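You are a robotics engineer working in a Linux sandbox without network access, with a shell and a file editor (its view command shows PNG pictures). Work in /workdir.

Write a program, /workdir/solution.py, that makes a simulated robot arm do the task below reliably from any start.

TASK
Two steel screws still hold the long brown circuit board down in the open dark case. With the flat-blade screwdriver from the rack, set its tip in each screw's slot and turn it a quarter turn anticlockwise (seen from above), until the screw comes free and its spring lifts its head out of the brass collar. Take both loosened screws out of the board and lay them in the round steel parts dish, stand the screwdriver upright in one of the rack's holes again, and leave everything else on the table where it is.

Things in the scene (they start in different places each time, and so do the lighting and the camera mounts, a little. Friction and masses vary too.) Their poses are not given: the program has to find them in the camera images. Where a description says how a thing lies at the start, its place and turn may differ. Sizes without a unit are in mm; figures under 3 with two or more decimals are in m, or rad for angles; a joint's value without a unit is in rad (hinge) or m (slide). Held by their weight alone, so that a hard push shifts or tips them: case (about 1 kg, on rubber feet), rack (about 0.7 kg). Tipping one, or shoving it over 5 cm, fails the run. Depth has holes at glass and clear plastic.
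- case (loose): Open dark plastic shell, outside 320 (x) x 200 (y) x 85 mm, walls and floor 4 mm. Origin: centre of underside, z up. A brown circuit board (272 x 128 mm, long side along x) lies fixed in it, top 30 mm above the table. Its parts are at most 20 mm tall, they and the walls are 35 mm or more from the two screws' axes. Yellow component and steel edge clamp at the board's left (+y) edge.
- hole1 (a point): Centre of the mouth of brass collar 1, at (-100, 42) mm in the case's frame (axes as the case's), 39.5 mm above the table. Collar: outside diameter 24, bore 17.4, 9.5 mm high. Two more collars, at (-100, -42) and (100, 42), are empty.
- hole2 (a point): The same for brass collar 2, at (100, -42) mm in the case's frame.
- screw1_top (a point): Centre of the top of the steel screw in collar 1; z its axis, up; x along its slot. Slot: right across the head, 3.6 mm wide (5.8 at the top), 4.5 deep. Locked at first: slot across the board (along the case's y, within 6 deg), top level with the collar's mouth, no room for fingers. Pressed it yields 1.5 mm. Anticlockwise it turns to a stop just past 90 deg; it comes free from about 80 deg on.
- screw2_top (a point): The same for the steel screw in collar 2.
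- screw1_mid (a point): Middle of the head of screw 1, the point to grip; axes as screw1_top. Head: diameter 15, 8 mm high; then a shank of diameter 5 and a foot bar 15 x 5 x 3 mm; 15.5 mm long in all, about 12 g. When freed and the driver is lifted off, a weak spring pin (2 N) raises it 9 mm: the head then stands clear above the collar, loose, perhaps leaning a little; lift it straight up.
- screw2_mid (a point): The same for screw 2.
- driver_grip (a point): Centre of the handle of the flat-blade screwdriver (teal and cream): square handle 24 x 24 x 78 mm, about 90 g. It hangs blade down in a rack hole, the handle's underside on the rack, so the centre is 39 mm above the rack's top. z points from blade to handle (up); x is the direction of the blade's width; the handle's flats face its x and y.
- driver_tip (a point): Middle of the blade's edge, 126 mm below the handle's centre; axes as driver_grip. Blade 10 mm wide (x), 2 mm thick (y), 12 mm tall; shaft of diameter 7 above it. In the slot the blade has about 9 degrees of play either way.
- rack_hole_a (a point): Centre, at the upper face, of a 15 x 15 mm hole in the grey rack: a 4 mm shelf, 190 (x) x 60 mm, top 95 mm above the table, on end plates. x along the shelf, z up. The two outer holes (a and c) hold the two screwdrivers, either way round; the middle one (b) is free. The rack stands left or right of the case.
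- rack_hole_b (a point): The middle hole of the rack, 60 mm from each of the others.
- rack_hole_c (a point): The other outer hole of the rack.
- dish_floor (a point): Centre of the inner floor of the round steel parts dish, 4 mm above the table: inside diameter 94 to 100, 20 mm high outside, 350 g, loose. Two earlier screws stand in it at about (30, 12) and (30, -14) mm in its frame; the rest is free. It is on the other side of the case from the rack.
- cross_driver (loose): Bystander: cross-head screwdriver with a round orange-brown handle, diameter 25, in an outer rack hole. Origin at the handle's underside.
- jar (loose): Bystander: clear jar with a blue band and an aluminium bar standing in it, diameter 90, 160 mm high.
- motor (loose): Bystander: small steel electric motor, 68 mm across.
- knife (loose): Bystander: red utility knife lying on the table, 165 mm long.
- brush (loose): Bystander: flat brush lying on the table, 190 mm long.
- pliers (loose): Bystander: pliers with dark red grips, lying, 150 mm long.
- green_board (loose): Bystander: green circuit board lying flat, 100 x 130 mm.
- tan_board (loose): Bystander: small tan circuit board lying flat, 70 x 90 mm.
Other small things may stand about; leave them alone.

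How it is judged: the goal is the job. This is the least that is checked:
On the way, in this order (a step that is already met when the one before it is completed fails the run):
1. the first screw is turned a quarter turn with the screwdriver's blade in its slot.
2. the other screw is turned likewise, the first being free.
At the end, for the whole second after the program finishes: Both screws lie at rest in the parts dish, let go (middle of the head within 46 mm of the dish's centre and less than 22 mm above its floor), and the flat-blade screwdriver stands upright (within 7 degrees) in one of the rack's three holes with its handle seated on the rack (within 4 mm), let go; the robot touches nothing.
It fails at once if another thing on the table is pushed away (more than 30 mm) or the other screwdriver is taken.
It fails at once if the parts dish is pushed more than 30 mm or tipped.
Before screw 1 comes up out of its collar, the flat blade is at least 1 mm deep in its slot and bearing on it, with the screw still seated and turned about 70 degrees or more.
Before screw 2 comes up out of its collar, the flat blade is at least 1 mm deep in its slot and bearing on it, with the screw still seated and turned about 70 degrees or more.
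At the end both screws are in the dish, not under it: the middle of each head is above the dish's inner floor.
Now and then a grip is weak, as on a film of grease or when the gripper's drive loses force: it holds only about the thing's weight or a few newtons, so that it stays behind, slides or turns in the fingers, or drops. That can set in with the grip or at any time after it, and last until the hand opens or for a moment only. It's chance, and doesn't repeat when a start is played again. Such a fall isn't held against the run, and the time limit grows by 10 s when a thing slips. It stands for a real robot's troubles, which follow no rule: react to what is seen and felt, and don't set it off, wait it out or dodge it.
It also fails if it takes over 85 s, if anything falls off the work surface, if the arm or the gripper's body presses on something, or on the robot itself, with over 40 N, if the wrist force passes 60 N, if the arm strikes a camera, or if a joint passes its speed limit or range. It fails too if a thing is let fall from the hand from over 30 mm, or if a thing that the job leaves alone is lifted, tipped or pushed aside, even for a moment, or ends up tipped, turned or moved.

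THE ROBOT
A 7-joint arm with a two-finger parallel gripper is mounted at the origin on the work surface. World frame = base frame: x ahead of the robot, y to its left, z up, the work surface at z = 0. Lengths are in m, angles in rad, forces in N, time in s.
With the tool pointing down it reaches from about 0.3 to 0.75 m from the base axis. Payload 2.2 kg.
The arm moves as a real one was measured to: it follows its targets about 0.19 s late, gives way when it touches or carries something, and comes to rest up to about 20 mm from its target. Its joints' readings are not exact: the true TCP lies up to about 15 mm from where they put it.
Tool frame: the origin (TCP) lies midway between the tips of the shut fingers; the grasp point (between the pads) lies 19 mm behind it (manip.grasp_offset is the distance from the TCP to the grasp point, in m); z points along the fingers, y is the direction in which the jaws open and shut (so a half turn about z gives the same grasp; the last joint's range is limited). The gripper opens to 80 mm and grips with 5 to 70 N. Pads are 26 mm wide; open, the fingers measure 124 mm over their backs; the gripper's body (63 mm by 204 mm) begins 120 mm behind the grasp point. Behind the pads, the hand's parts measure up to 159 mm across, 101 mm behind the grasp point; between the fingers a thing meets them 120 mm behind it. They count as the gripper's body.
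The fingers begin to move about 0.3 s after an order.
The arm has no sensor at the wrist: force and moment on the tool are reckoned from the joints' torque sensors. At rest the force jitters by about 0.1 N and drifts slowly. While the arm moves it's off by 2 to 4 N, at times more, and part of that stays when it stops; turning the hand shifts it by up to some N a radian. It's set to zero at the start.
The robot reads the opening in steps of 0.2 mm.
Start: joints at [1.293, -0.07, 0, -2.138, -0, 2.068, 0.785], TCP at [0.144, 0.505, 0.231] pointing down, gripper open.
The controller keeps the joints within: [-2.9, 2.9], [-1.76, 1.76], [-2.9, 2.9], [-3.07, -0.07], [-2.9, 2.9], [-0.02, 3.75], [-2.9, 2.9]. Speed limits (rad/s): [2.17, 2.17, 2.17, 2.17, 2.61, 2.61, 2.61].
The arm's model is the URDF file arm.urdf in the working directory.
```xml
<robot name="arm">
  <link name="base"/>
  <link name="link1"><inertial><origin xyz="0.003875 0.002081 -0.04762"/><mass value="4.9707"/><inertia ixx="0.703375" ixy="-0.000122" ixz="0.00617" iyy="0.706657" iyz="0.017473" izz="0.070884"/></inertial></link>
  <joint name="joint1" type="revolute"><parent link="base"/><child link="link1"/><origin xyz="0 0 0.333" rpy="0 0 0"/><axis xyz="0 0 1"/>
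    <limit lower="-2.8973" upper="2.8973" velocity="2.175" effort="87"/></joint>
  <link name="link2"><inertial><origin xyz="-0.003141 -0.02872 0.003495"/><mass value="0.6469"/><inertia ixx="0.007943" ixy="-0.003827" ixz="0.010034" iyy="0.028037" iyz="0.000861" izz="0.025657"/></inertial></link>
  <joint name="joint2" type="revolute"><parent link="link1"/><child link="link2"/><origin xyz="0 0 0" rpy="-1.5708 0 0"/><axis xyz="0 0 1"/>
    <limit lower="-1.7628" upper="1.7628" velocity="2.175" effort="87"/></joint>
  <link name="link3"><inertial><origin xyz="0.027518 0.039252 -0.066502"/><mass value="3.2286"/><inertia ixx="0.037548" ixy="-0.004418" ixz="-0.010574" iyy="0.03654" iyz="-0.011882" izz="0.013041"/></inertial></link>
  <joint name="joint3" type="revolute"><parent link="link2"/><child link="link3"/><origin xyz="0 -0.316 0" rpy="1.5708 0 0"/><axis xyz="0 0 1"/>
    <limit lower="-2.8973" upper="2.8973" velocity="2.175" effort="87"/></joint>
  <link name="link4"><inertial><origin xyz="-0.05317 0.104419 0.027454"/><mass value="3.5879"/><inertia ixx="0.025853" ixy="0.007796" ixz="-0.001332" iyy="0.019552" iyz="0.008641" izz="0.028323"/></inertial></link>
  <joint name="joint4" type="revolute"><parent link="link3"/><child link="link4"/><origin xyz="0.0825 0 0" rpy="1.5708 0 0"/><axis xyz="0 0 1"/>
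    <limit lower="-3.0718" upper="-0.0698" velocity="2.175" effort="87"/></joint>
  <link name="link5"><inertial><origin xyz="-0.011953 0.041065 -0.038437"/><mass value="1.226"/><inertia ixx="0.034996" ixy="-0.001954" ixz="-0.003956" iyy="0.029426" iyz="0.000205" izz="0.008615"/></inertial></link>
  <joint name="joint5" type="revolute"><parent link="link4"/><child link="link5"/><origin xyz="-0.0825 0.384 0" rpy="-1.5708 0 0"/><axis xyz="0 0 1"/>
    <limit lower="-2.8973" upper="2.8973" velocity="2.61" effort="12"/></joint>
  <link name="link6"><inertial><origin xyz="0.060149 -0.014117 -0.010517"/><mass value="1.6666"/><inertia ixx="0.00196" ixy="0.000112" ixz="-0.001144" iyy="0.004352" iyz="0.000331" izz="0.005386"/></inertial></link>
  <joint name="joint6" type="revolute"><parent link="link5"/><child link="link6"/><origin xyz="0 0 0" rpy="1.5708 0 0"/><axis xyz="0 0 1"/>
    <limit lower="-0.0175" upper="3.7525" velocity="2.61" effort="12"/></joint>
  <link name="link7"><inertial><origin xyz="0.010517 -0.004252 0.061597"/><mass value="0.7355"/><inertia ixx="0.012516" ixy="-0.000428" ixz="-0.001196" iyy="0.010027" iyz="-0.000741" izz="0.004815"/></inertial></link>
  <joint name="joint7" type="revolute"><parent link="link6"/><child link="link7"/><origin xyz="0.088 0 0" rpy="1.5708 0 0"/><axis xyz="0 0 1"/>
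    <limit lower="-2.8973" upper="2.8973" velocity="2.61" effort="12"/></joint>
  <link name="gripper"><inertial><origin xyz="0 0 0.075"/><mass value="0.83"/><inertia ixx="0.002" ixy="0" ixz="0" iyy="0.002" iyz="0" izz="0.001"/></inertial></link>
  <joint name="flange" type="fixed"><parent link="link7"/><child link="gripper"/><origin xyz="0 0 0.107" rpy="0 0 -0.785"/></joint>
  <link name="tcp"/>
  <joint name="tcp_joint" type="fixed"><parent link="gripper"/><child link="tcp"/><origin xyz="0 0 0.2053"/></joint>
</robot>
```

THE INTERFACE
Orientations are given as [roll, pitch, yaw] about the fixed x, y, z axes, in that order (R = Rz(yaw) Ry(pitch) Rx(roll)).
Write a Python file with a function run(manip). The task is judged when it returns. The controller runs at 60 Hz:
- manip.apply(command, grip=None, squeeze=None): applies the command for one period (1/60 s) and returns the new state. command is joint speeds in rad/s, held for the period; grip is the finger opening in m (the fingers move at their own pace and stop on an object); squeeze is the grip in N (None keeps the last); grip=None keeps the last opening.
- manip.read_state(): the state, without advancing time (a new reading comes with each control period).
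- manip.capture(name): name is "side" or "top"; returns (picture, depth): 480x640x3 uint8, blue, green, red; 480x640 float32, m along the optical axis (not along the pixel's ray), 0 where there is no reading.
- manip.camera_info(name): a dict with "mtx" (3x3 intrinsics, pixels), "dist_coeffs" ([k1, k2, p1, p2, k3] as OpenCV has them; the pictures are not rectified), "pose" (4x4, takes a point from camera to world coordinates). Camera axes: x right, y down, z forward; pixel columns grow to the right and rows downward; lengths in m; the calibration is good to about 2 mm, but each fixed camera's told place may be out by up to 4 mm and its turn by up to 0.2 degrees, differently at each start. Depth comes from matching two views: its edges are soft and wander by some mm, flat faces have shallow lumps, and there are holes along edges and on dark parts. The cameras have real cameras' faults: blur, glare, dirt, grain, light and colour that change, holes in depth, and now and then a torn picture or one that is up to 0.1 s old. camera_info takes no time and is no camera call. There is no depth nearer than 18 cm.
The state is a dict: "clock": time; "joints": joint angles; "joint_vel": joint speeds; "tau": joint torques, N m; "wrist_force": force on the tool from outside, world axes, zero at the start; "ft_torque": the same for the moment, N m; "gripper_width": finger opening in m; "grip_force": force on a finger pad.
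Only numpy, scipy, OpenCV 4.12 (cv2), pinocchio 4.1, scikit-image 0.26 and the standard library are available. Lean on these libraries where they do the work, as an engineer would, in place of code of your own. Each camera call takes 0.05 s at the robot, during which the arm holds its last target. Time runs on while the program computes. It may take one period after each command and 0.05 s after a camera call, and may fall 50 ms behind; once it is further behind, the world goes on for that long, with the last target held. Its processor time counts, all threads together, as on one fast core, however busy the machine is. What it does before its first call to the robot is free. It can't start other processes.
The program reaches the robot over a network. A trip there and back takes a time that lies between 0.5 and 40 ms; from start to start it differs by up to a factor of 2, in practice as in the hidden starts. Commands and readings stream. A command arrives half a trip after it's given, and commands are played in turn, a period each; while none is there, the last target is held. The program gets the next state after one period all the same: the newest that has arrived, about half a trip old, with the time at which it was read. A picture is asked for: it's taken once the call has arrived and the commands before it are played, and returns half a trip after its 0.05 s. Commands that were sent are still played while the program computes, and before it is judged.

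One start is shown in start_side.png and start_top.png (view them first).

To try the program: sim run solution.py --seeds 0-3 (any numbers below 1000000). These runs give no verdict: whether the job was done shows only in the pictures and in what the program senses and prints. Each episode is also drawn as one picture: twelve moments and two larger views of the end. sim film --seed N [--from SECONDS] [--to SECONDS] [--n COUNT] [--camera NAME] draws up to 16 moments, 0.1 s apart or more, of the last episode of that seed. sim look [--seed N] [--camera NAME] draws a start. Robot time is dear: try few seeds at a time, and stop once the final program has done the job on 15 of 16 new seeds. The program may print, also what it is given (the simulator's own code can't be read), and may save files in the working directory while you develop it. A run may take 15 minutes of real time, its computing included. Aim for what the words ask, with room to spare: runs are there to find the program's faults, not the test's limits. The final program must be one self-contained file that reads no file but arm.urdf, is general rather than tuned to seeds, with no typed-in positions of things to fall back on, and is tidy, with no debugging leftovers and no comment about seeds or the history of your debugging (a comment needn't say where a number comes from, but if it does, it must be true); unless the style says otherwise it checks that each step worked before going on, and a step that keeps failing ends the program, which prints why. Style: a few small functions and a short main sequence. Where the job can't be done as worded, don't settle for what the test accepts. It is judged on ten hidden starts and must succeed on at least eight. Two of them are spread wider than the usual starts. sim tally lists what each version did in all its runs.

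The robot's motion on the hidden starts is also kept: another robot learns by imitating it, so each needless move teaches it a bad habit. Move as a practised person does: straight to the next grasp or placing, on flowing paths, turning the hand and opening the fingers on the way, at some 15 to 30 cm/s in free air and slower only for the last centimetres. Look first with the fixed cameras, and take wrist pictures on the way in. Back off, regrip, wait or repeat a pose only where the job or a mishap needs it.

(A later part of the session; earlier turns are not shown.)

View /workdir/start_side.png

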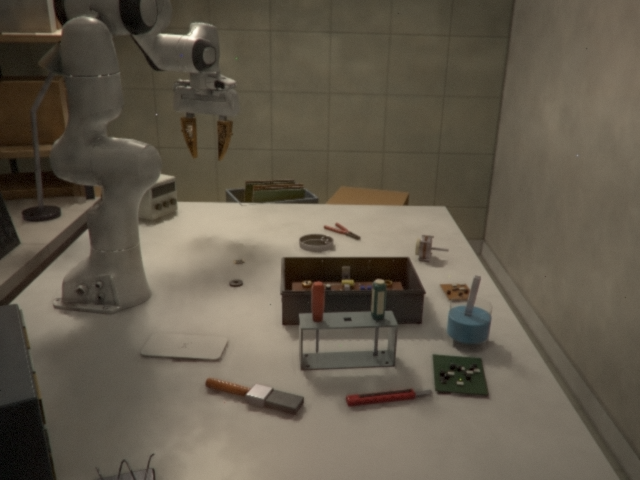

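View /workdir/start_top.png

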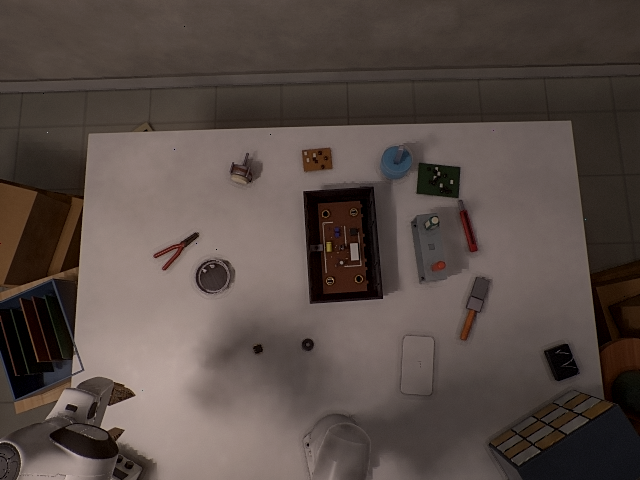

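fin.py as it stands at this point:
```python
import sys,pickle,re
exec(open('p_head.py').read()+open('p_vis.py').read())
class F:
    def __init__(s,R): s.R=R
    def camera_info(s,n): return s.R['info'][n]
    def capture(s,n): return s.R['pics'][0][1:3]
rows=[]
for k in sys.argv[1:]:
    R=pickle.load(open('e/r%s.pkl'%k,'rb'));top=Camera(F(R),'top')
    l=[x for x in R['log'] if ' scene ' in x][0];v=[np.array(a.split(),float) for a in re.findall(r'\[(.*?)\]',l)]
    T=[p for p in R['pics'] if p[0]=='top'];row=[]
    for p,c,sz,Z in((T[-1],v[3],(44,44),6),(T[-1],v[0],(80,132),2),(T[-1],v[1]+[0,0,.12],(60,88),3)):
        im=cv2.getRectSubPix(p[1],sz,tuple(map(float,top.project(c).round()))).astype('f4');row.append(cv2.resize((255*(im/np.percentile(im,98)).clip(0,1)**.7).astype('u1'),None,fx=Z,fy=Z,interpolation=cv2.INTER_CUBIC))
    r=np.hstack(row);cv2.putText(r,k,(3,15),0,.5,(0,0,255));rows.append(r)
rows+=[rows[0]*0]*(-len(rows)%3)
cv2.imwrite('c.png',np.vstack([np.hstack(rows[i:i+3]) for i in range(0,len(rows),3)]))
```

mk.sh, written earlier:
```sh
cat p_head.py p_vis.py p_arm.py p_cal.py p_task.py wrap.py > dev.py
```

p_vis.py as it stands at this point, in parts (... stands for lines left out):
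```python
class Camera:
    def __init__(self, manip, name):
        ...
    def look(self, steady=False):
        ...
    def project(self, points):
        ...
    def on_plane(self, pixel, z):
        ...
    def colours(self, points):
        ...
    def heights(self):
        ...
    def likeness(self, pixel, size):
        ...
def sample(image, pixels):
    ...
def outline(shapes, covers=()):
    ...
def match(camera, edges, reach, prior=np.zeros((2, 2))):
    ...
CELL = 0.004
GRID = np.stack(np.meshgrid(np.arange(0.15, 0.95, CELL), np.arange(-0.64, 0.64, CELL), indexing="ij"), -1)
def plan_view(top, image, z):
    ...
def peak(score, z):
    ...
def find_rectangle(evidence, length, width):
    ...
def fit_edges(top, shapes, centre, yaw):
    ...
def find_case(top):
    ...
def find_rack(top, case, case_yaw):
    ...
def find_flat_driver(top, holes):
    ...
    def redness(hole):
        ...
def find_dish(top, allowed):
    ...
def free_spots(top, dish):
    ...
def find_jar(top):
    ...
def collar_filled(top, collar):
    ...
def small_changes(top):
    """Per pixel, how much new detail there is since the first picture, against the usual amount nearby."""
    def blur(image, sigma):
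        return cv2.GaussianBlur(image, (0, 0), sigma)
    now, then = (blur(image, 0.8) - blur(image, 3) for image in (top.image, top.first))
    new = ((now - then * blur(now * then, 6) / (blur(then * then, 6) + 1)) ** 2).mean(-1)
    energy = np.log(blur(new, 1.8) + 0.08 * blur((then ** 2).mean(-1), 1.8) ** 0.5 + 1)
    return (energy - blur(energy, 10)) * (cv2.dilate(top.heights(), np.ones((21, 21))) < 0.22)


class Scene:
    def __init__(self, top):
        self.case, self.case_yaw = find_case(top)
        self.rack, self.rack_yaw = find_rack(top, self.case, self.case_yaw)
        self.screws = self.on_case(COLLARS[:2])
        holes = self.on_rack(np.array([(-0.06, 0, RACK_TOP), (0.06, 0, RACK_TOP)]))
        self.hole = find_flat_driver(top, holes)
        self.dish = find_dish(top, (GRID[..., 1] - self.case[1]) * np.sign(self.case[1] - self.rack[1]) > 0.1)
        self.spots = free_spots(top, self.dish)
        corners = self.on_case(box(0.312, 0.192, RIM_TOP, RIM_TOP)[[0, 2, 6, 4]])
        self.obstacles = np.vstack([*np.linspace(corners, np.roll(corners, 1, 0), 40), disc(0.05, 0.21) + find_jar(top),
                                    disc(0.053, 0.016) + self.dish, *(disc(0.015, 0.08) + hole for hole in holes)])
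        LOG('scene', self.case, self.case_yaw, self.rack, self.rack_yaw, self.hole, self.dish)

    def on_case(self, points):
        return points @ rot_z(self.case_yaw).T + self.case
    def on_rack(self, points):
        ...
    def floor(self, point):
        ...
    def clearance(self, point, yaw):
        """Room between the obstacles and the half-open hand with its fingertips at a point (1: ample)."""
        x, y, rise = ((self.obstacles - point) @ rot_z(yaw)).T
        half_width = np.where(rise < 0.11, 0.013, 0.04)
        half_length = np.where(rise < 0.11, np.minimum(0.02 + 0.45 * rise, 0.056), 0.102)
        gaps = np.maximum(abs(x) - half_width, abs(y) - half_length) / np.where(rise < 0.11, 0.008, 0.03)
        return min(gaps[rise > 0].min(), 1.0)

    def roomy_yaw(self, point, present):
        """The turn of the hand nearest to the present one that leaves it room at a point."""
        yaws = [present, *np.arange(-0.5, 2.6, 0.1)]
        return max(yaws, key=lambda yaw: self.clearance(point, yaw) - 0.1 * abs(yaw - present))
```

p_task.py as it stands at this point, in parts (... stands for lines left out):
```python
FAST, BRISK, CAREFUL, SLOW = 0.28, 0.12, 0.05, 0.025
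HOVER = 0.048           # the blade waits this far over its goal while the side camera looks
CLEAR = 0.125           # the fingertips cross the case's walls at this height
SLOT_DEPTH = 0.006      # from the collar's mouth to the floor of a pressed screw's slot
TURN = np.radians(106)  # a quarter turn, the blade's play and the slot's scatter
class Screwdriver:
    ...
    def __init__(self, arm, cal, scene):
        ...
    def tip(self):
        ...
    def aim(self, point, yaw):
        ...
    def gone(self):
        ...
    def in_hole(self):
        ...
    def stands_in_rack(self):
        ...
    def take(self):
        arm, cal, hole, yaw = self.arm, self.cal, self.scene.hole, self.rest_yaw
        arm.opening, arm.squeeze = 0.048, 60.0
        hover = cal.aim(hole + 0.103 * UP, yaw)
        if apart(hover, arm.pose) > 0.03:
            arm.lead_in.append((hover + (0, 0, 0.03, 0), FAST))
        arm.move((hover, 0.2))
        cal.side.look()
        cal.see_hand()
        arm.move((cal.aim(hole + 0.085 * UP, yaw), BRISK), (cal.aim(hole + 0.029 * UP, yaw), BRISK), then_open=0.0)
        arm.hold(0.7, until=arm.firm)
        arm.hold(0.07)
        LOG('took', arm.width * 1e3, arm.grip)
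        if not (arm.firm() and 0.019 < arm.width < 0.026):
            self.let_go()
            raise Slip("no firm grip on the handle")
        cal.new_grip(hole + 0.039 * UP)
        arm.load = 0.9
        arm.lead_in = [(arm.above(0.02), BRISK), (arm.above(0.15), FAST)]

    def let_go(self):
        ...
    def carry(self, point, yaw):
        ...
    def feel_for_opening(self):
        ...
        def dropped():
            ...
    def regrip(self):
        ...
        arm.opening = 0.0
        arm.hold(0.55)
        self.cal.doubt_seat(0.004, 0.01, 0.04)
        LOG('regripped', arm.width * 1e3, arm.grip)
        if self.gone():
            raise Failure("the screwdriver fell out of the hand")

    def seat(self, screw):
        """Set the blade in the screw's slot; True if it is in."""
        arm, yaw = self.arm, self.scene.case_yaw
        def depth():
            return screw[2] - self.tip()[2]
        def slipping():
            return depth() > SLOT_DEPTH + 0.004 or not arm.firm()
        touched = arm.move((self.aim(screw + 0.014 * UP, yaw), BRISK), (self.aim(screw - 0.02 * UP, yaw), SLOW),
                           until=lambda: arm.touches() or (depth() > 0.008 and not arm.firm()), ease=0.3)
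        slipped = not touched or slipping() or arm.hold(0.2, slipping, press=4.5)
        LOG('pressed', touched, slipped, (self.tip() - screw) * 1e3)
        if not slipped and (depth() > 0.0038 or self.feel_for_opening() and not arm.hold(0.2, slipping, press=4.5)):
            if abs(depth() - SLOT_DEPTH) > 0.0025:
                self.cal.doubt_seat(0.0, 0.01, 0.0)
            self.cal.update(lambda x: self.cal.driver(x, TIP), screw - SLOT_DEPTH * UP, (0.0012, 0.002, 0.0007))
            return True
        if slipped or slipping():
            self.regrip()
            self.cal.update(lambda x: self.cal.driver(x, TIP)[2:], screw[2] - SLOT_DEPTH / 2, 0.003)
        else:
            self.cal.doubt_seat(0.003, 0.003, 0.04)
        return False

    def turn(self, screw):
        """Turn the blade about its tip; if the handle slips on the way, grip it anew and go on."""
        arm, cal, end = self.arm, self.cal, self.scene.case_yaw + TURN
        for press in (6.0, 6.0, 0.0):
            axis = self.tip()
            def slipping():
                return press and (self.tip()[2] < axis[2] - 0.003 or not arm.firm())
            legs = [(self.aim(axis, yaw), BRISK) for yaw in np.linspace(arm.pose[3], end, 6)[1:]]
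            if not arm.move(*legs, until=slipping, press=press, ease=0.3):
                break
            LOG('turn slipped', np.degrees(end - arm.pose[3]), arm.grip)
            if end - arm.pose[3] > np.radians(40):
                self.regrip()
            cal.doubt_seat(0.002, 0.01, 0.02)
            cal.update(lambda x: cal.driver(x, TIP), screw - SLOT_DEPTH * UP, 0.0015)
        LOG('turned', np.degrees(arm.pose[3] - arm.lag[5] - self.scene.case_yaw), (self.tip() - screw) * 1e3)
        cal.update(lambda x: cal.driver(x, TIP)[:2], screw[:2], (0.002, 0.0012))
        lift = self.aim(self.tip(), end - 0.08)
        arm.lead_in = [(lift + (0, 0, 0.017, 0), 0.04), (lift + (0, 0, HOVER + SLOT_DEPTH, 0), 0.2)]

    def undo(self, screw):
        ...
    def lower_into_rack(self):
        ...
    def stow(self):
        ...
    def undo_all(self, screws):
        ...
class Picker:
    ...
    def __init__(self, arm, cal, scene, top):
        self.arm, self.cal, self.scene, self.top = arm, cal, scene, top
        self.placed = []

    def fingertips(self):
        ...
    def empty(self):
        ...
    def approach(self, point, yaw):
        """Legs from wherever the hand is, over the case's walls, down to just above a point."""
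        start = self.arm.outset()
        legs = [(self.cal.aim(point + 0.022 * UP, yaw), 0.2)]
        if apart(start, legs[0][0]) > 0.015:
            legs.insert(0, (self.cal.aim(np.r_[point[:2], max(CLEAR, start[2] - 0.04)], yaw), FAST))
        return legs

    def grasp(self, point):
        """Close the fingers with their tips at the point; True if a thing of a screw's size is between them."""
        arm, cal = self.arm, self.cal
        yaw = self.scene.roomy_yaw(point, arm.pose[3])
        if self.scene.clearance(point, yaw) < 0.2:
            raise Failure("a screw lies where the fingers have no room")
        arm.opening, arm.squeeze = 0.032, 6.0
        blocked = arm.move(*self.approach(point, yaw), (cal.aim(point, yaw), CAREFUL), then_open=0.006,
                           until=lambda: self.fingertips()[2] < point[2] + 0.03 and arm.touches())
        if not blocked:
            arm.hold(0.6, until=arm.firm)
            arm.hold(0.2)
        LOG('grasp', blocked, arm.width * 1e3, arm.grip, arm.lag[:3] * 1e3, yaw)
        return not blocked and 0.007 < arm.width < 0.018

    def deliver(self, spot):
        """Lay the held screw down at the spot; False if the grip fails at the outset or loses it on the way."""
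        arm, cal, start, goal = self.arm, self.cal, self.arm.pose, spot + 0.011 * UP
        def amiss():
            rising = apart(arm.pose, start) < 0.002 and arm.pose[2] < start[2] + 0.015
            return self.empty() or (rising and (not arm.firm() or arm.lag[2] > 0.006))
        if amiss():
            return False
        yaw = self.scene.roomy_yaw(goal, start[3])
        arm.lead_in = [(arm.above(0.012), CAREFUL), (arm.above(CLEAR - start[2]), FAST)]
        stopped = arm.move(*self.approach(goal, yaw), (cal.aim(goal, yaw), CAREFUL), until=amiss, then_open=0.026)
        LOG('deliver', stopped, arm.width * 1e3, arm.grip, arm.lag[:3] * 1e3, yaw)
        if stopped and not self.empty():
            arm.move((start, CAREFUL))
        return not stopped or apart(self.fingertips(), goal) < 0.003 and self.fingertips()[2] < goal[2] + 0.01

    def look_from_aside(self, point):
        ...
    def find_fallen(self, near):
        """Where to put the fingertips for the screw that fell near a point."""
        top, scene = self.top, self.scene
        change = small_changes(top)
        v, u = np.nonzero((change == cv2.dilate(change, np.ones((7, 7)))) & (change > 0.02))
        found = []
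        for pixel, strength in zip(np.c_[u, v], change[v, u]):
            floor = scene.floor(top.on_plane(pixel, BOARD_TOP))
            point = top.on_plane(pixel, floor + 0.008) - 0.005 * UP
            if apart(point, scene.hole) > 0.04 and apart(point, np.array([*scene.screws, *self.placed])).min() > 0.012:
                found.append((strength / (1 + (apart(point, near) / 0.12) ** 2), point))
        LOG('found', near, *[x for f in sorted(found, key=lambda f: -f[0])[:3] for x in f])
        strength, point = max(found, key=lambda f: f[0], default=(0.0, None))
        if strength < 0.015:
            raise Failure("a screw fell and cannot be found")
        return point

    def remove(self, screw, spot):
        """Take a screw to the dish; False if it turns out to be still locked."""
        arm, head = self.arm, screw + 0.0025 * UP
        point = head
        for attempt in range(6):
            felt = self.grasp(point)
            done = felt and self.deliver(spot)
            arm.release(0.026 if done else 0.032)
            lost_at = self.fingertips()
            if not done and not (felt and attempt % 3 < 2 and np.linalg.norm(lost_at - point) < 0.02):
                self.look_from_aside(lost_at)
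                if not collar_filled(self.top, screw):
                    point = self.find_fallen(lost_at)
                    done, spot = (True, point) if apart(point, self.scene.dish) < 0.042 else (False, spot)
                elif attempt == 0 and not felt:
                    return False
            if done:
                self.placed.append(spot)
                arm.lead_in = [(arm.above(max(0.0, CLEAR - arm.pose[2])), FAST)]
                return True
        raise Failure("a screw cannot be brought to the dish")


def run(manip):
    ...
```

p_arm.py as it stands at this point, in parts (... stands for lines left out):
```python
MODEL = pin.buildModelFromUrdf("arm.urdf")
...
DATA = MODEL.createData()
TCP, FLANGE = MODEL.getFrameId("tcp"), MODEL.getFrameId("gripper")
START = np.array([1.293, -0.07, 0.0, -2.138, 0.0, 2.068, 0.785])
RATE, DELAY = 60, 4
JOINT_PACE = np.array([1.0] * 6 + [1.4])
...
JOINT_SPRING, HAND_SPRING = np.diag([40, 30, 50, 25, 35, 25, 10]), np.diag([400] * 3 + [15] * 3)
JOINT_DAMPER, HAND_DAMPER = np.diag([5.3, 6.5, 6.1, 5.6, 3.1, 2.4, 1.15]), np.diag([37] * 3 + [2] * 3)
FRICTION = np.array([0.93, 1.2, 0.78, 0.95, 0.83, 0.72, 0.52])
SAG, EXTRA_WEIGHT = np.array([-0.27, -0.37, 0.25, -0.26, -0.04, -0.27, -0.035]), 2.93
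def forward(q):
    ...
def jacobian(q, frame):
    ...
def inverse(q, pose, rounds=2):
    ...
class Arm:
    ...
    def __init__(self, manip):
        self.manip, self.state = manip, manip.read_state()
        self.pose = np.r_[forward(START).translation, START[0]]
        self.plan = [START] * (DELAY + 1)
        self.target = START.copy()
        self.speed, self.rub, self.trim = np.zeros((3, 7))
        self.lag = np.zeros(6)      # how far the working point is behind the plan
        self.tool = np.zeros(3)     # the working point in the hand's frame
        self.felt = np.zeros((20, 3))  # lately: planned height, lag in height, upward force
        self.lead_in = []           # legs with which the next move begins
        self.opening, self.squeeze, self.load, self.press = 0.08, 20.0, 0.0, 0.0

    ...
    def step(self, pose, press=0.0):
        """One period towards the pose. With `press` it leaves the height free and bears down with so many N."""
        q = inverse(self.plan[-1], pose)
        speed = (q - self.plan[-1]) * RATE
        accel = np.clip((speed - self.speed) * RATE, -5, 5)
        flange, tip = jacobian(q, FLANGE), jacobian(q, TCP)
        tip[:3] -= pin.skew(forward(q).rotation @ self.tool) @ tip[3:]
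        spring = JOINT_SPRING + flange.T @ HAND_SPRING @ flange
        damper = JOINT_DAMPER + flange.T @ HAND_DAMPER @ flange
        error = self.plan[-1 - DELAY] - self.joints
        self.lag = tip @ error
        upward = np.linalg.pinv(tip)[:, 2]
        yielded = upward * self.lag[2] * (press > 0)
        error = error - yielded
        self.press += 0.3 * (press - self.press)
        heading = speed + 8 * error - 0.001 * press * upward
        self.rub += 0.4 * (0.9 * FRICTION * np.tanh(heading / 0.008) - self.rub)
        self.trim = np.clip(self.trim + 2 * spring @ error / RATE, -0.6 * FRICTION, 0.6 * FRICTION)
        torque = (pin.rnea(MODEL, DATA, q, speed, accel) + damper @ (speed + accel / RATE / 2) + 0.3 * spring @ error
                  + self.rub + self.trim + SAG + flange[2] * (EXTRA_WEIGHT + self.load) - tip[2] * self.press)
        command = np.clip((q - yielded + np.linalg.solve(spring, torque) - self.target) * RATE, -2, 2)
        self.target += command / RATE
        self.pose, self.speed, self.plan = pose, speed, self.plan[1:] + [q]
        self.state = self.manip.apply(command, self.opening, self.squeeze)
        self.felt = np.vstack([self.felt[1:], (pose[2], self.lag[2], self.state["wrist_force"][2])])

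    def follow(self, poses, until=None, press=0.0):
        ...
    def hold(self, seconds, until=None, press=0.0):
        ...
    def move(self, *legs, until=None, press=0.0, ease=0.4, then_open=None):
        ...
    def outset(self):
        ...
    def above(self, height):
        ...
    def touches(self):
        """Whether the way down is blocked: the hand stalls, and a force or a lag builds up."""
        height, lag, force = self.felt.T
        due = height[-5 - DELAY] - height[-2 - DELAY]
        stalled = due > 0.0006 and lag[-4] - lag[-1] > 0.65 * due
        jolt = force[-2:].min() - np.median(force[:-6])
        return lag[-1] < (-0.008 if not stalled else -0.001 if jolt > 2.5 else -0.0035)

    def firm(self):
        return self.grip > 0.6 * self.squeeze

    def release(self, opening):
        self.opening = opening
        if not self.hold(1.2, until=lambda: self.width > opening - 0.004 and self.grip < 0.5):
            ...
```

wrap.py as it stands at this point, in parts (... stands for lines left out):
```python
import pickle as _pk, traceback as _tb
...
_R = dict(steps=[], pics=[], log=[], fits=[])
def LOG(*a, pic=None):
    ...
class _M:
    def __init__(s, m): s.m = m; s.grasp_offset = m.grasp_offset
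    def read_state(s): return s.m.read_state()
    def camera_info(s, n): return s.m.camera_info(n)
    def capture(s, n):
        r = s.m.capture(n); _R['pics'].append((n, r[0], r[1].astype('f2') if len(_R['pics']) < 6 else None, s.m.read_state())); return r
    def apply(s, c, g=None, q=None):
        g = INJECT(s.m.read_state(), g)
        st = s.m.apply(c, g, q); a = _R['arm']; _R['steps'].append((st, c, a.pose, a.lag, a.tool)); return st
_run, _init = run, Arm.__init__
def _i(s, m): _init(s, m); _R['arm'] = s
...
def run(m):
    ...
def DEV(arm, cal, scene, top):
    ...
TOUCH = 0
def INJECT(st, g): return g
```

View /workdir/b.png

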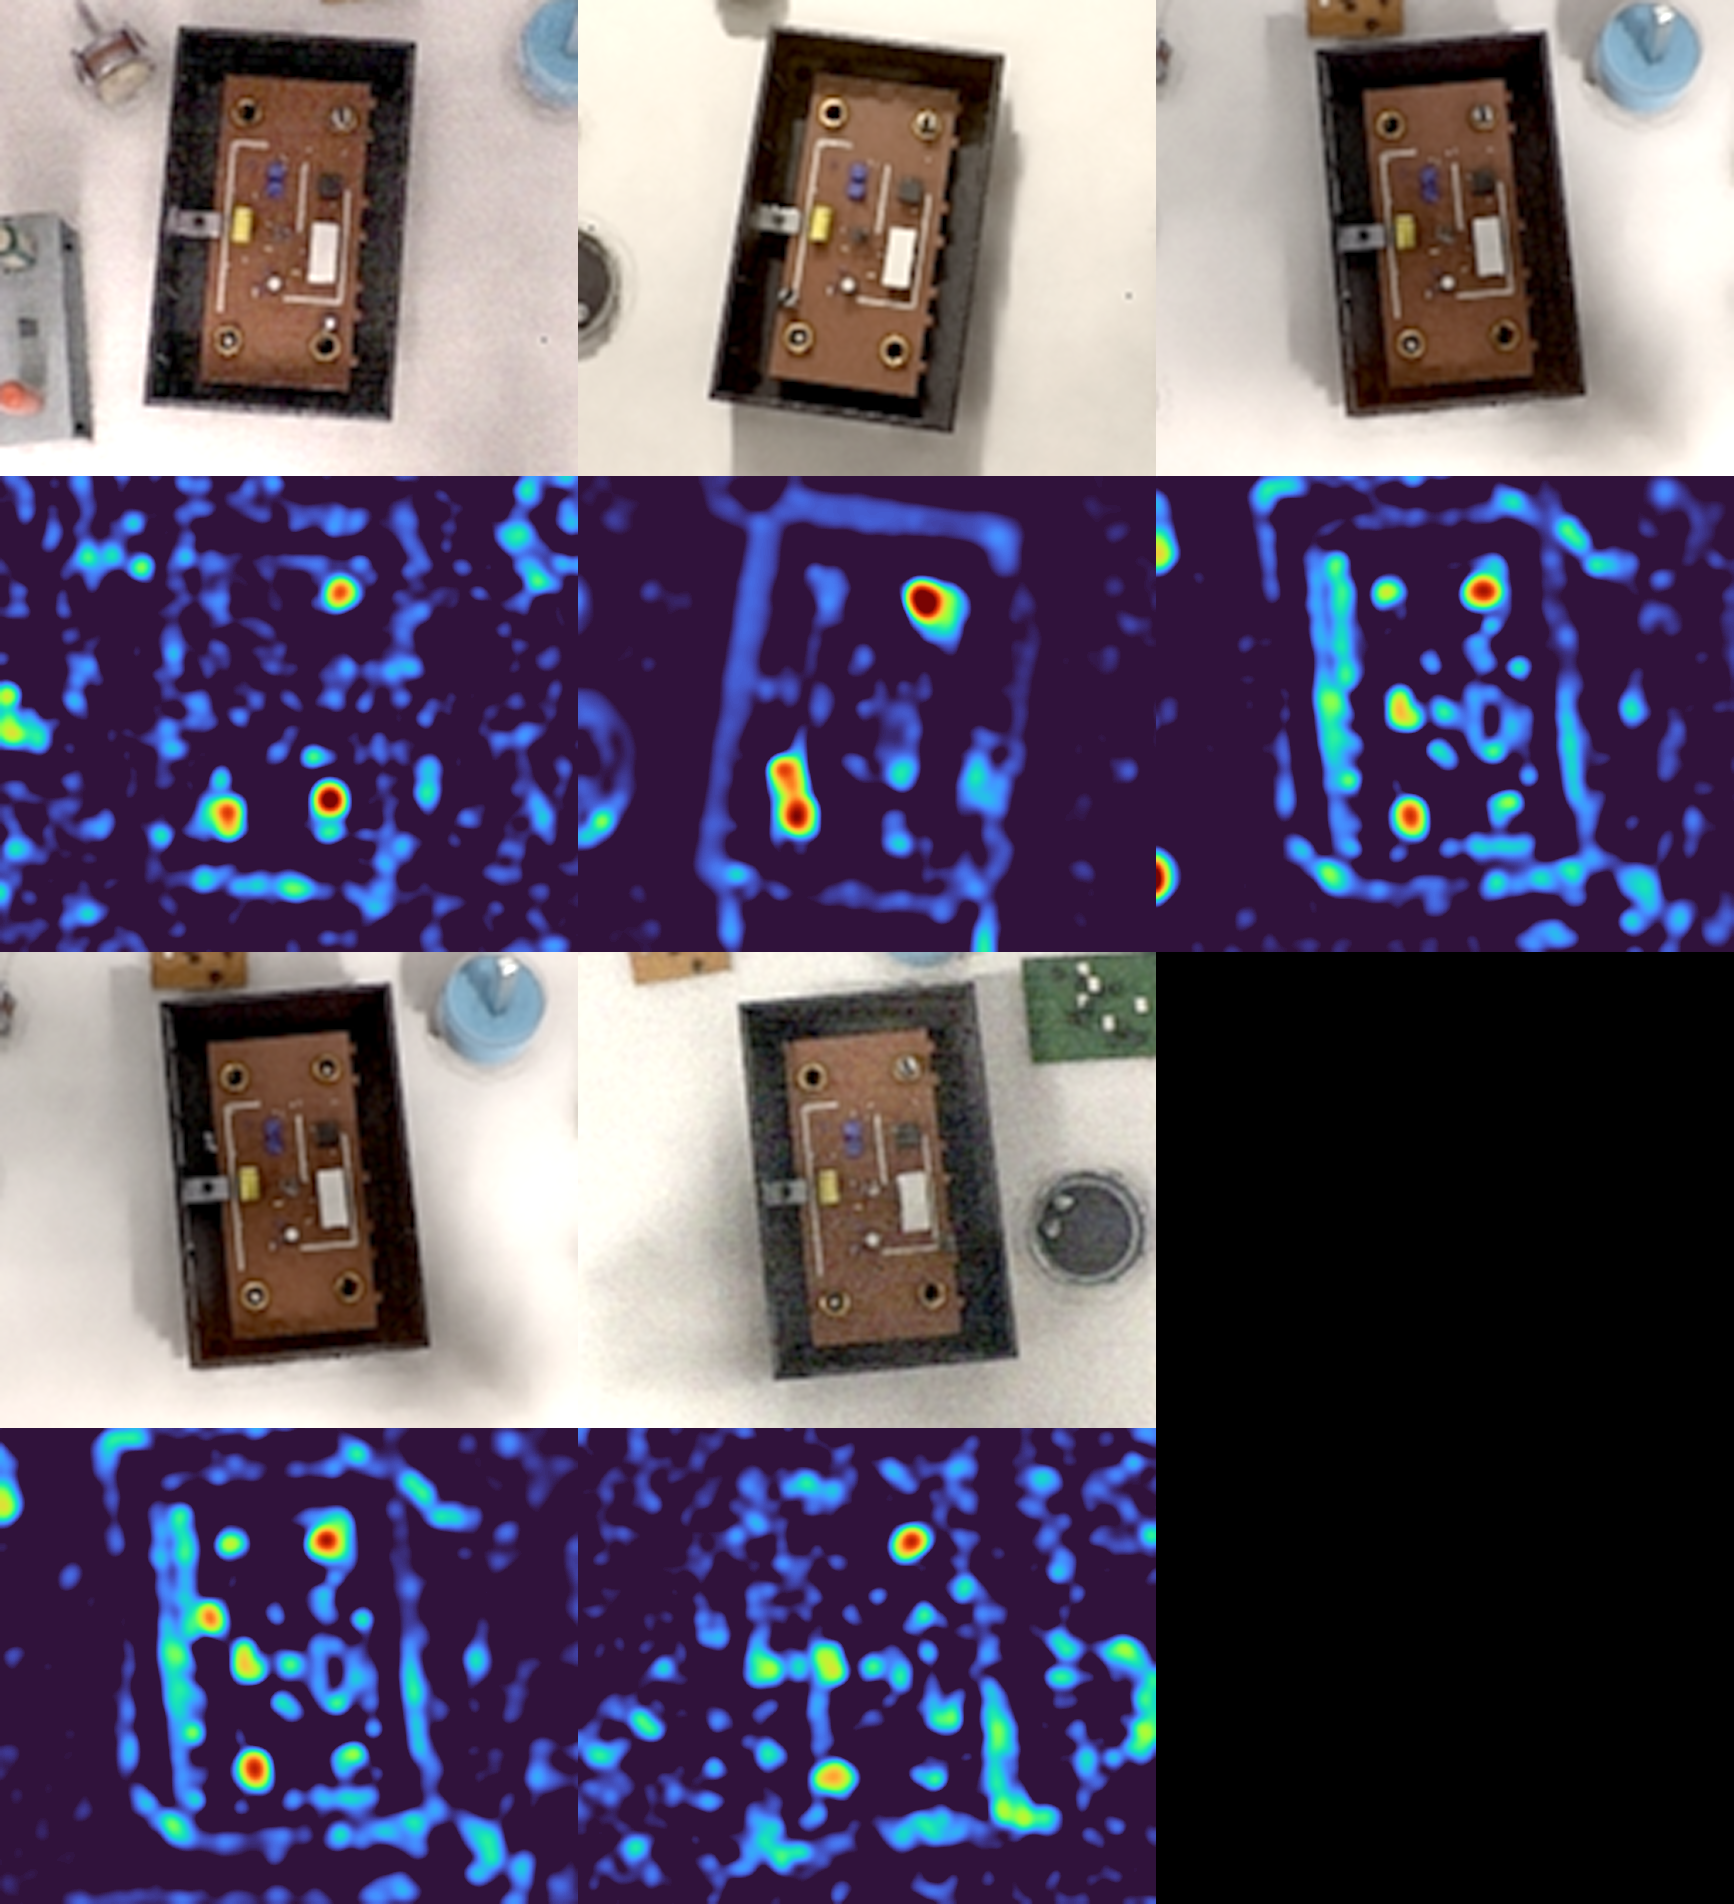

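```bash
cd /workdir; cat > rep.py <<'E'
def rep(f,*pairs):
    s=open(f).read()
    for a,b in pairs:
        assert a in s,(f,a);s=s.replace(a,b)
    open(f,'w').write(s)
def cut(f,a,b,new):
    s=open(f).read();i=s.index(a);j=s.index(b,i) if b else len(s);open(f,'w').write(s[:i]+new+s[j:])
E
python - <<'E'
from rep import *
cut('p_vis.py',"    new = ((now","\n\nclass Scene",'''    new = blur(((now - then * blur(now * then, 6) / (blur(then * then, 6) + 1)) ** 2).mean(-1), 1.8)
    share = new / (new + 0.05 * blur((then ** 2).mean(-1), 1.8) + 1e-3)
    clear_of_arm = cv2.dilate(top.heights(), np.ones((21, 21))) < 0.22
    return (np.log1p(new) - blur(np.log1p(new), 10)) * share * clear_of_arm
''')
cut('p_vis.py',"        corners = self.on_case","        LOG('scene'",'''        self.obstacles = np.vstack([
            self.on_case(border(0.312, 0.192, RIM_TOP)), self.on_case(border(0.272, 0.128, BOARD_TOP)),
            *(disc(0.012) + collar for collar in self.on_case(COLLARS)), disc(0.053, 0.016) + self.dish,
            self.on_rack(border(0.19, 0.06, RACK_TOP)), *(disc(0.015, 0.08) + hole for hole in holes),
            disc(0.05, 0.21) + find_jar(top)])
''')
cut('p_vis.py',"    def roomy_yaw",None,'''    def roomy_place(self, point, yaw):
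        """Fingertips' place and turn, as near to those given as leaves the hand room; it may shift along the pads."""
        if self.clearance(point, yaw) == 1:
            return point, yaw
        options = [(point + rot_z(turn)[:, 0] * shift, turn) for turn in self.case_yaw + np.radians(range(-20, 151, 10))
                   for shift in np.linspace(-0.009, 0.009, 7)]
        return max(options, key=lambda o: self.clearance(*o) - 0.1 * abs(o[1] - yaw) - 40 * apart(o[0], point))

''')
rep('p_head.py',("def disc(",'''def border(length, width, z):
    corners = box(length, width, z, z)[[0, 2, 6, 4]]
    return np.vstack(np.linspace(corners, np.roll(corners, 1, 0), 40))


def disc('''))
rep('p_task.py',
("""        yaw = self.scene.roomy_yaw(point, arm.pose[3])
        if self.scene.clearance(point, yaw) < 0.2:""","""        point, yaw = self.scene.roomy_place(point, yaw)
        if self.scene.clearance(point, yaw) < 0.1:"""),("def grasp(self, point):","def grasp(self, point, yaw):"),
("        yaw = self.scene.roomy_yaw(goal, start[3])","        goal, yaw = self.scene.roomy_place(goal, start[3])"),
("        arm.opening, arm.squeeze = 0.032, 6.0\n","        arm.opening = 0.032\n        arm.grip_with(6.0, most=25.0)\n"),
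("        arm.opening, arm.squeeze = 0.048, 60.0\n","        arm.opening = 0.048\n        arm.grip_with(50.0, most=70.0)\n"),
("""        if not blocked:
            arm.hold(0.6, until=arm.firm)
            arm.hold(0.2)
""","""        if blocked:
            arm.move((arm.above(0.002 - arm.lag[2]), CAREFUL), ease=0.1)
            if self.fingertips()[2] > point[2] + 0.009:
                return False
            arm.opening = 0.006
        arm.hold(0.7, until=arm.firm)
        arm.hold(0.2)
"""),("return not blocked and 0.007","return 0.007"),
("(change > 0.02))","(change > 1.9))"),("/ 0.12) ** 2), point))","/ 0.25) ** 2), point))"),
("""        strength, point = max(found, key=lambda f: f[0], default=(0.0, None))
        if strength < 0.015:
            raise Failure("a screw fell and cannot be found")
        return point
""","""        if not found:
            raise Failure("a screw fell and cannot be found")
        return max(found, key=lambda f: f[0])[1]
"""),
("""        arm, head = self.arm, screw + 0.0025 * UP
        point = head
""","""        arm, point, yaw = self.arm, screw + 0.0025 * UP, self.arm.pose[3]
"""),("self.grasp(point)\n","self.grasp(point, yaw)\n"),
("""                elif attempt == 0 and not felt:
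                    return False
""","""                elif attempt == 0 and not felt:
                    return False
                yaw = yaw if felt else (yaw + 1.2) % 2.4
"""),
("""            self.cal.update(lambda x: self.cal.driver(x, TIP), screw - SLOT_DEPTH * UP, (0.0012, 0.002, 0.0007))
""","""            self.in_slot(screw)
"""),
("""            cal.update(lambda x: cal.driver(x, TIP), screw - SLOT_DEPTH * UP, 0.0015)
""","""            self.in_slot(screw)
"""),
("""        cal.update(lambda x: cal.driver(x, TIP)[:2], screw[:2], (0.002, 0.0012))
""","""        self.in_slot(screw)
"""),
("    def seat(self",'''    def in_slot(self, screw):
        """Learn from the blade's being in a slot, which fixes it closely across and loosely along."""
        cal, axes = self.cal, rot_z(self.arm.pose[3])
        cal.update(lambda x: (cal.driver(x, TIP) - screw) @ axes, (0, 0, -SLOT_DEPTH), (0.0012, 0.0035, 0.0009))

    def seat(self'''))
rep('p_arm.py',("        self.opening, self.squeeze, self.load, self.press = 0.08, 20.0, 0.0, 0.0\n","        self.opening, self.load, self.press = 0.08, 0.0, 0.0\n        self.grip_with(20.0, most=20.0)\n"),
("        self.state = self.manip.apply(command, self.opening, self.squeeze)\n","""        was_firm = self.firm()
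        self.state = self.manip.apply(command, self.opening, self.effort)
        if was_firm and not self.firm() and self.opening < self.width - 0.002:
            self.effort = self.most
"""),
("    def firm(self):",'''    def grip_with(self, squeeze, most):
        """Set the squeeze, and the harder one for when the grip gives way."""
        self.effort, self.squeeze, self.most = squeeze, squeeze, most

    def firm(self):'''))
rep('wrap.py',("    def apply(s, c, g=None, q=None):\n","""    def apply(s, c, g=None, q=None):
        if q != _R.get('q') and q in (25, 70): LOG('WEAK', _R['arm'].grip)
        _R['q'] = q
"""))
E
sh mk.sh; cat dev.py inj1.py > dev1.py; sim run dev1.py --seeds 6-8
```

```text
seed 6: ran (33.91 s, 0.45 s of it while the program computed)
  peaks (forces smoothed over 0.04 s; joint_speed as a share of its limit): {'wrist_N': 10.66, 'joint_speed': 0.56}
  printed:
    Stopped: the fingers do not come free
    KEY 3559183
    4.41 took 22.308 49.620
    8.53 pressed True False [ 1.094  0.272 -6.779]
    10.16 turned 106.303 [-0.336 -0.219 -6.749]
    14.02 pressed True False [ 0.484  0.021 -5.536]
    15.65 turned 106.275 [-1.954 -0.636 -5.802]
    20.37 lowered [  0.497  -0.044 -86.946]
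    20.42 like 0.966
    23.87 grasp False 11.856 6.000 [ 0.422 -0.259  0.803] 1.693
    24.72 WEAK 1.057
    25.07 deliver True 6.552 0.000 [0.028 0.522 1.759] 1.693
    28.26 found [ 0.484 -0.005  0.123] 3.500 [0.516 0.039 0.033] 0.184 [0.033 0.769 0.003] 0.149 [-0.031  0.772  0.003]
seed 7: ran (71.04 s, 0.78 s of it while the program computed)
  peaks (forces smoothed over 0.04 s; joint_speed as a share of its limit): {'wrist_N': 6.69, 'joint_speed': 0.59}
  printed:
    Stopped: a screw cannot be brought to the dish
    KEY 3457879
    5.43 took 22.932 49.997
    10.23 pressed True False [ 1.134  0.806 -5.862]
    11.87 turned 106.310 [ 0.91   0.35  -5.983]
    15.65 pressed True False [ 0.603 -0.344 -5.102]
    17.28 turned 106.308 [ 0.533 -0.419 -5.61 ]
    22.20 lowered [  0.378  -0.503 -87.143]
    22.25 like 0.987
    26.33 grasp False 11.544 6.000 [0.064 0.14  0.481] 1.595
    27.17 WEAK 1.308
    27.52 deliver True 6.552 0.000 [ 0.457 -0.401  2.416] 1.595
    31.07 found [0.46  0.285 0.124] 1.170 [0.284 0.152 0.003] 1.125 [0.282 0.132 0.003] 0.941 [0.25  0.06  0.003]
    35.26 grasp False 5.928 0.000 [ 0.256 -0.313  0.278] 1.595
    38.74 found [0.284 0.153 0.003] 2.148 [0.284 0.155 0.003] 2.136 [0.282 0.132 0.003] 1.982 [0.25  0.06  0.003]
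    43.11 grasp False 5.928 0.000 [ 0.261 -0.292  0.286] 0.395
    46.60 found [0.284 0.156 0.003] 2.134 [0.282 0.132 0.003] 2.089 [0.284 0.152 0.003] 1.748 [0.25  0.06  0.003]
    50.77 grasp False 5.928 0.000 [ 0.221 -0.246  0.267] 1.595
    54.25 found [0.282 0.132 0.003] 2.170 [0.282 0.132 0.003] 2.151 [0.25  0.06  0.003] 2.044 [0.284 0.155 0.003]
    58.53 grasp False 5.928 0.000 [ 0.236 -0.294  0.262] 0.395
    61.97 found [0.282 0.132 0.003] 1.950 [0.282 0.132 0.003] 0.416 [-0.038  0.624  0.003] 0.390 [-0.025  0.649  0.003]
    66.13 grasp False 5.928 0.000 [ 0.225 -0.236  0.27 ] 1.595
    69.62 found [0.282 0.132 0.003] 2.167 [0.25  0.06  0.003] 2.120 [0.282 0.132 0.003] 2.084 [0.284 0.155 0.003]
seed 8: ran (59.35 s, 0.53 s of it while the program computed)
  peaks (forces smoothed over 0.04 s; joint_speed as a share of its limit): {'wrist_N': 9.55, 'joint_speed': 0.61}
  printed:
    KEY 3593997
    6.12 took 22.932 49.995
    10.71 pressed True False [ 1.876 -0.143 -6.352]
    12.34 turned 106.291 [-0.062 -0.548 -6.508]
    16.38 pressed True False [ 0.898 -0.428 -5.366]
    18.01 turned 106.265 [-0.746 -1.28  -5.838]
    23.12 lowered [  1.008  -0.945 -86.973]
    23.18 like 0.975
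    27.36 grasp False 11.856 5.999 [-0.061  0.4    0.67 ] 1.541
    28.51 WEAK 0.985
    28.86 deliver True 6.552 0.000 [ 0.131  0.649 -1.889] 1.541
    32.67 found [0.565 0.217 0.124] 4.105 [0.48  0.16  0.003] 1.933 [0.564 0.294 0.003] 1.434 [0.594 0.373 0.003]
    36.78 grasp False 14.040 6.000 [0.209 0.299 0.567] 1.541
    39.48 deliver False 14.508 3.980 [0.113 0.017 0.317] 1.541
    43.03 grasp False 12.012 6.000 [ 0.142 -0.078  0.266] 1.541
    43.87 WEAK 1.046
    44.22 deliver True 6.552 0.000 [-0.823 -0.949  1.482] 1.541
    47.83 found [0.678 0.073 0.123] 2.116 [0.68  0.033 0.033] 1.692 [0.602 0.028 0.033] 0.366 [ 0.481 -0.439  0.003]
    51.76 grasp False 15.132 6.000 [0.04  0.02  0.351] 0.115
    54.66 deliver False 15.600 4.465 [0.133 0.528 0.727] 0.115
    55.61 DONE
seed 6 drawn, picture: /workdir/pics/film_34_6.png
seed 7 drawn, picture: /workdir/pics/film_34_7.png
seed 8 drawn, picture: /workdir/pics/film_34_8.png
3 run
```

```bash
cd /workdir; python - <<'E'
from rep import *
rep('p_vis.py',("np.ones((21, 21))","np.ones((35, 35))"))
rep('p_task.py',("""            arm.move((arm.above(0.002 - arm.lag[2]), CAREFUL), ease=0.1)
            if self.fingertips()[2] > point[2] + 0.009:
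                return False
            arm.opening = 0.006
""","""            if self.fingertips()[2] > point[2] + 0.007:
                arm.move((arm.above(0.02), BRISK))
                return False
            arm.move((arm.above(0.002 - arm.lag[2]), CAREFUL), ease=0.1, then_open=0.006)
"""),
("""            if apart(point, scene.hole) > 0.04 and apart(point, np.array([*scene.screws, *self.placed])).min() > 0.012:
""","""            known = apart(point, np.array(self.known)).min() < 0.012 or apart(point, scene.hole) < 0.04
            if not known and apart(point, near) < 0.3:
"""),("self.placed = []","self.known = list(scene.screws)  # places where a change in the picture is no fallen screw"),("self.placed.append","self.known.append"),
("""                self.look_from_aside(lost_at)
""","""                self.known += [point] * (self.empty_handed and not felt)
                self.look_from_aside(lost_at)
"""),("self.empty_handed and not felt","not felt and shut"),
("            arm.release(0.026 if done","            shut = self.empty()\n            arm.release(0.026 if done"))
E
sh mk.sh; sim run dev.py --seeds 10-17 > out.txt; grep -v "drawn\|like\|peaks" out.txt; grep peaks out.txt | cut -c70-; python fin.py $(grep KEY out.txt | awk '{print $2}')
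```

View /workdir/c.png

```text
seed 10: ran (41.58 s, 0.4 s of it while the program computed)
  printed:
    KEY 3555807
    5.83 took 21.840 49.991
    10.57 pressed True False [ 1.101  0.4   -6.07 ]
    12.20 turned 106.275 [-0.927 -0.201 -6.368]
    16.07 pressed True False [ 0.349 -0.316 -4.92 ]
    17.71 turned 106.286 [-1.629 -0.115 -5.485]
    22.41 lowered [  0.637  -0.581 -87.172]
    26.26 grasp False 11.700 6.000 [-0.029  0.444  0.579] 1.745
    29.43 deliver False 12.168 3.784 [-0.012  0.13   0.46 ] 1.745
    33.38 grasp False 12.168 6.000 [ 0.024 -0.423  0.324] 2.129
    36.89 deliver False 12.636 3.179 [0.028 0.529 0.703] 2.129
    37.88 DONE
seed 11: ran (41.0 s, 0.44 s of it while the program computed)
  printed:
    KEY 3718268
    6.22 took 21.996 49.844
    11.05 pressed True False [ 1.027  0.457 -6.827]
    12.68 turned 106.301 [-0.706 -0.301 -6.756]
    16.55 pressed True False [ 0.637 -0.178 -5.852]
    18.18 turned 106.304 [-1.016 -0.047 -5.991]
    22.90 lowered [  0.571  -0.544 -86.905]
    27.20 grasp False 11.700 6.002 [0.132 0.402 0.73 ] 1.686
    29.80 deliver False 12.168 3.791 [ 0.321 -0.04   0.657] 1.686
    33.37 grasp False 11.856 6.000 [ 0.043 -0.313  0.34 ] 1.686
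    36.65 deliver False 12.324 3.658 [0.08  0.638 0.67 ] 1.686
    37.63 DONE
seed 12: ran (40.67 s, 0.39 s of it while the program computed)
  printed:
    KEY 3687505
    3.71 took 22.620 48.791
    7.66 pressed True False [ 1.153  0.218 -6.748]
    9.29 turned 106.258 [-1.385 -1.029 -6.748]
    13.07 pressed True False [ 0.527  0.412 -5.61 ]
    14.71 turned 106.255 [-1.596 -1.071 -5.819]
    19.81 lowered [  0.371   0.378 -86.94 ]
    23.41 WEAK 2.345
    23.43 grasp False 12.636 1.433 [ 0.18  -0.425  0.546] 1.553
    25.39 grasp False 10.140 6.000 [ 0.099 -0.26  -0.005] 1.553
    29.07 deliver False 10.608 4.614 [ 0.265 -0.114  0.571] 1.553
    32.88 grasp False 10.452 6.000 [0.029 0.489 0.327] 1.553
    36.36 deliver False 10.764 4.581 [ 0.034 -0.492  0.734] 1.553
    37.36 DONE
seed 13: ran (37.14 s, 0.4 s of it while the program computed)
  printed:
    KEY 3834931
    4.70 took 21.684 49.945
    8.73 pressed True False [ 0.818 -0.178 -6.613]
    10.37 turned 106.310 [-1.245 -0.582 -6.452]
    14.25 pressed True False [ 0.331  0.314 -5.829]
    15.88 turned 106.297 [-0.811  0.127 -5.955]
    20.62 lowered [  0.223  -0.084 -86.935]
    24.22 grasp False 11.544 6.000 [ 0.343 -0.233  0.847] 1.534
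    27.10 deliver False 12.012 3.826 [ 0.04  -0.076  0.476] 0.602
    29.98 grasp False 12.012 6.000 [0.159 0.291 0.174] 1.125
    32.58 deliver False 12.480 3.491 [ 0.319 -0.241  0.562] 0.427
    33.57 DONE
seed 14: ran (40.23 s, 0.4 s of it while the program computed)
  printed:
    KEY 3888975
    5.95 took 21.996 49.829
    10.47 pressed True False [ 1.134  0.485 -6.517]
    12.10 turned 106.274 [-0.77  -0.303 -6.657]
    16.02 pressed True False [ 0.405 -0.233 -5.391]
    17.66 turned 106.255 [-2.291 -0.782 -5.769]
    22.56 lowered [  0.545  -0.713 -87.027]
    26.66 grasp False 11.700 6.000 [-0.013  0.424  0.539] 1.574
    29.29 deliver False 12.168 3.777 [0.304 0.094 0.653] 1.574
    32.77 grasp False 11.856 6.000 [ 0.031 -0.117  0.374] 1.574
    35.98 deliver False 12.324 3.651 [0.241 0.705 0.709] 1.574
    36.96 DONE
seed 15: ran (41.11 s, 0.4 s of it while the program computed)
  printed:
    KEY 3879731
    5.91 took 22.308 49.702
    10.93 pressed True False [ 1.445  0.827 -6.466]
    12.56 turned 106.267 [-0.01  -0.089 -6.657]
    16.37 pressed True False [ 0.461  0.041 -5.759]
    18.00 turned 106.271 [-1.071 -0.686 -5.938]
    22.90 lowered [  0.418  -0.512 -86.915]
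    27.43 grasp False 11.700 6.000 [-0.211  0.375  0.647] 1.728
    29.95 deliver False 12.168 3.745 [0.105 0.042 0.442] 1.565
    33.40 grasp False 11.856 6.000 [ 0.188 -0.433  0.318] 1.565
    36.65 deliver False 12.168 3.708 [-0.087  0.609  0.714] 1.565
    37.63 DONE
seed 16: ran (37.3 s, 0.44 s of it while the program computed)
  printed:
    KEY 3477415
    3.85 took 22.152 49.846
    7.89 pressed True False [ 0.712  0.008 -6.366]
    9.53 turned 106.318 [ 0.307 -0.161 -6.494]
    13.44 pressed True False [ 0.676 -0.172 -5.56 ]
    15.07 turned 106.301 [ 0.664  0.02  -5.886]
    20.36 lowered [  0.219   0.537 -86.983]
    24.26 grasp False 11.232 6.802 [ 0.063 -0.117  0.444] 1.765
    27.07 deliver False 11.700 4.783 [ 0.371 -0.454  0.728] 1.765
    30.23 grasp False 11.388 6.000 [0.023 0.314 0.43 ] 1.765
    33.12 deliver False 11.856 3.922 [ 0.383 -0.64   0.727] 1.765
    34.11 DONE
seed 17: ran (40.69 s, 0.43 s of it while the program computed)
  printed:
    KEY 3647931
    5.83 took 22.464 49.333
    10.36 pressed True False [ 1.349  0.382 -6.142]
    11.99 turned 106.289 [-0.711 -0.416 -6.302]
    15.84 pressed True False [ 0.708 -0.278 -4.925]
    17.48 turned 106.286 [-1.492 -0.32  -5.503]
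    22.32 lowered [  0.387  -0.693 -87.161]
    26.36 grasp False 12.012 6.000 [-0.002  0.183  0.527] 1.390
    29.24 deliver False 12.480 3.489 [-0.044  0.123  0.433] 1.390
    32.79 grasp False 11.856 6.000 [ 0.136 -0.391  0.341] 1.693
    36.12 deliver False 12.168 3.695 [0.01  0.481 0.684] 1.693
    37.11 DONE
8 run
imit): {'wrist_N': 9.41, 'joint_speed': 0.59}
imit): {'wrist_N': 9.77, 'joint_speed': 0.57}
imit): {'wrist_N': 12.98, 'joint_speed': 0.56}
imit): {'wrist_N': 7.16, 'joint_speed': 0.6}
imit): {'wrist_N': 10.23, 'joint_speed': 0.56}
imit): {'wrist_N': 10.17, 'joint_speed': 0.56}
imit): {'wrist_N': 8.25, 'joint_speed': 0.56}
imit): {'wrist_N': 10.09, 'joint_speed': 0.56}
```

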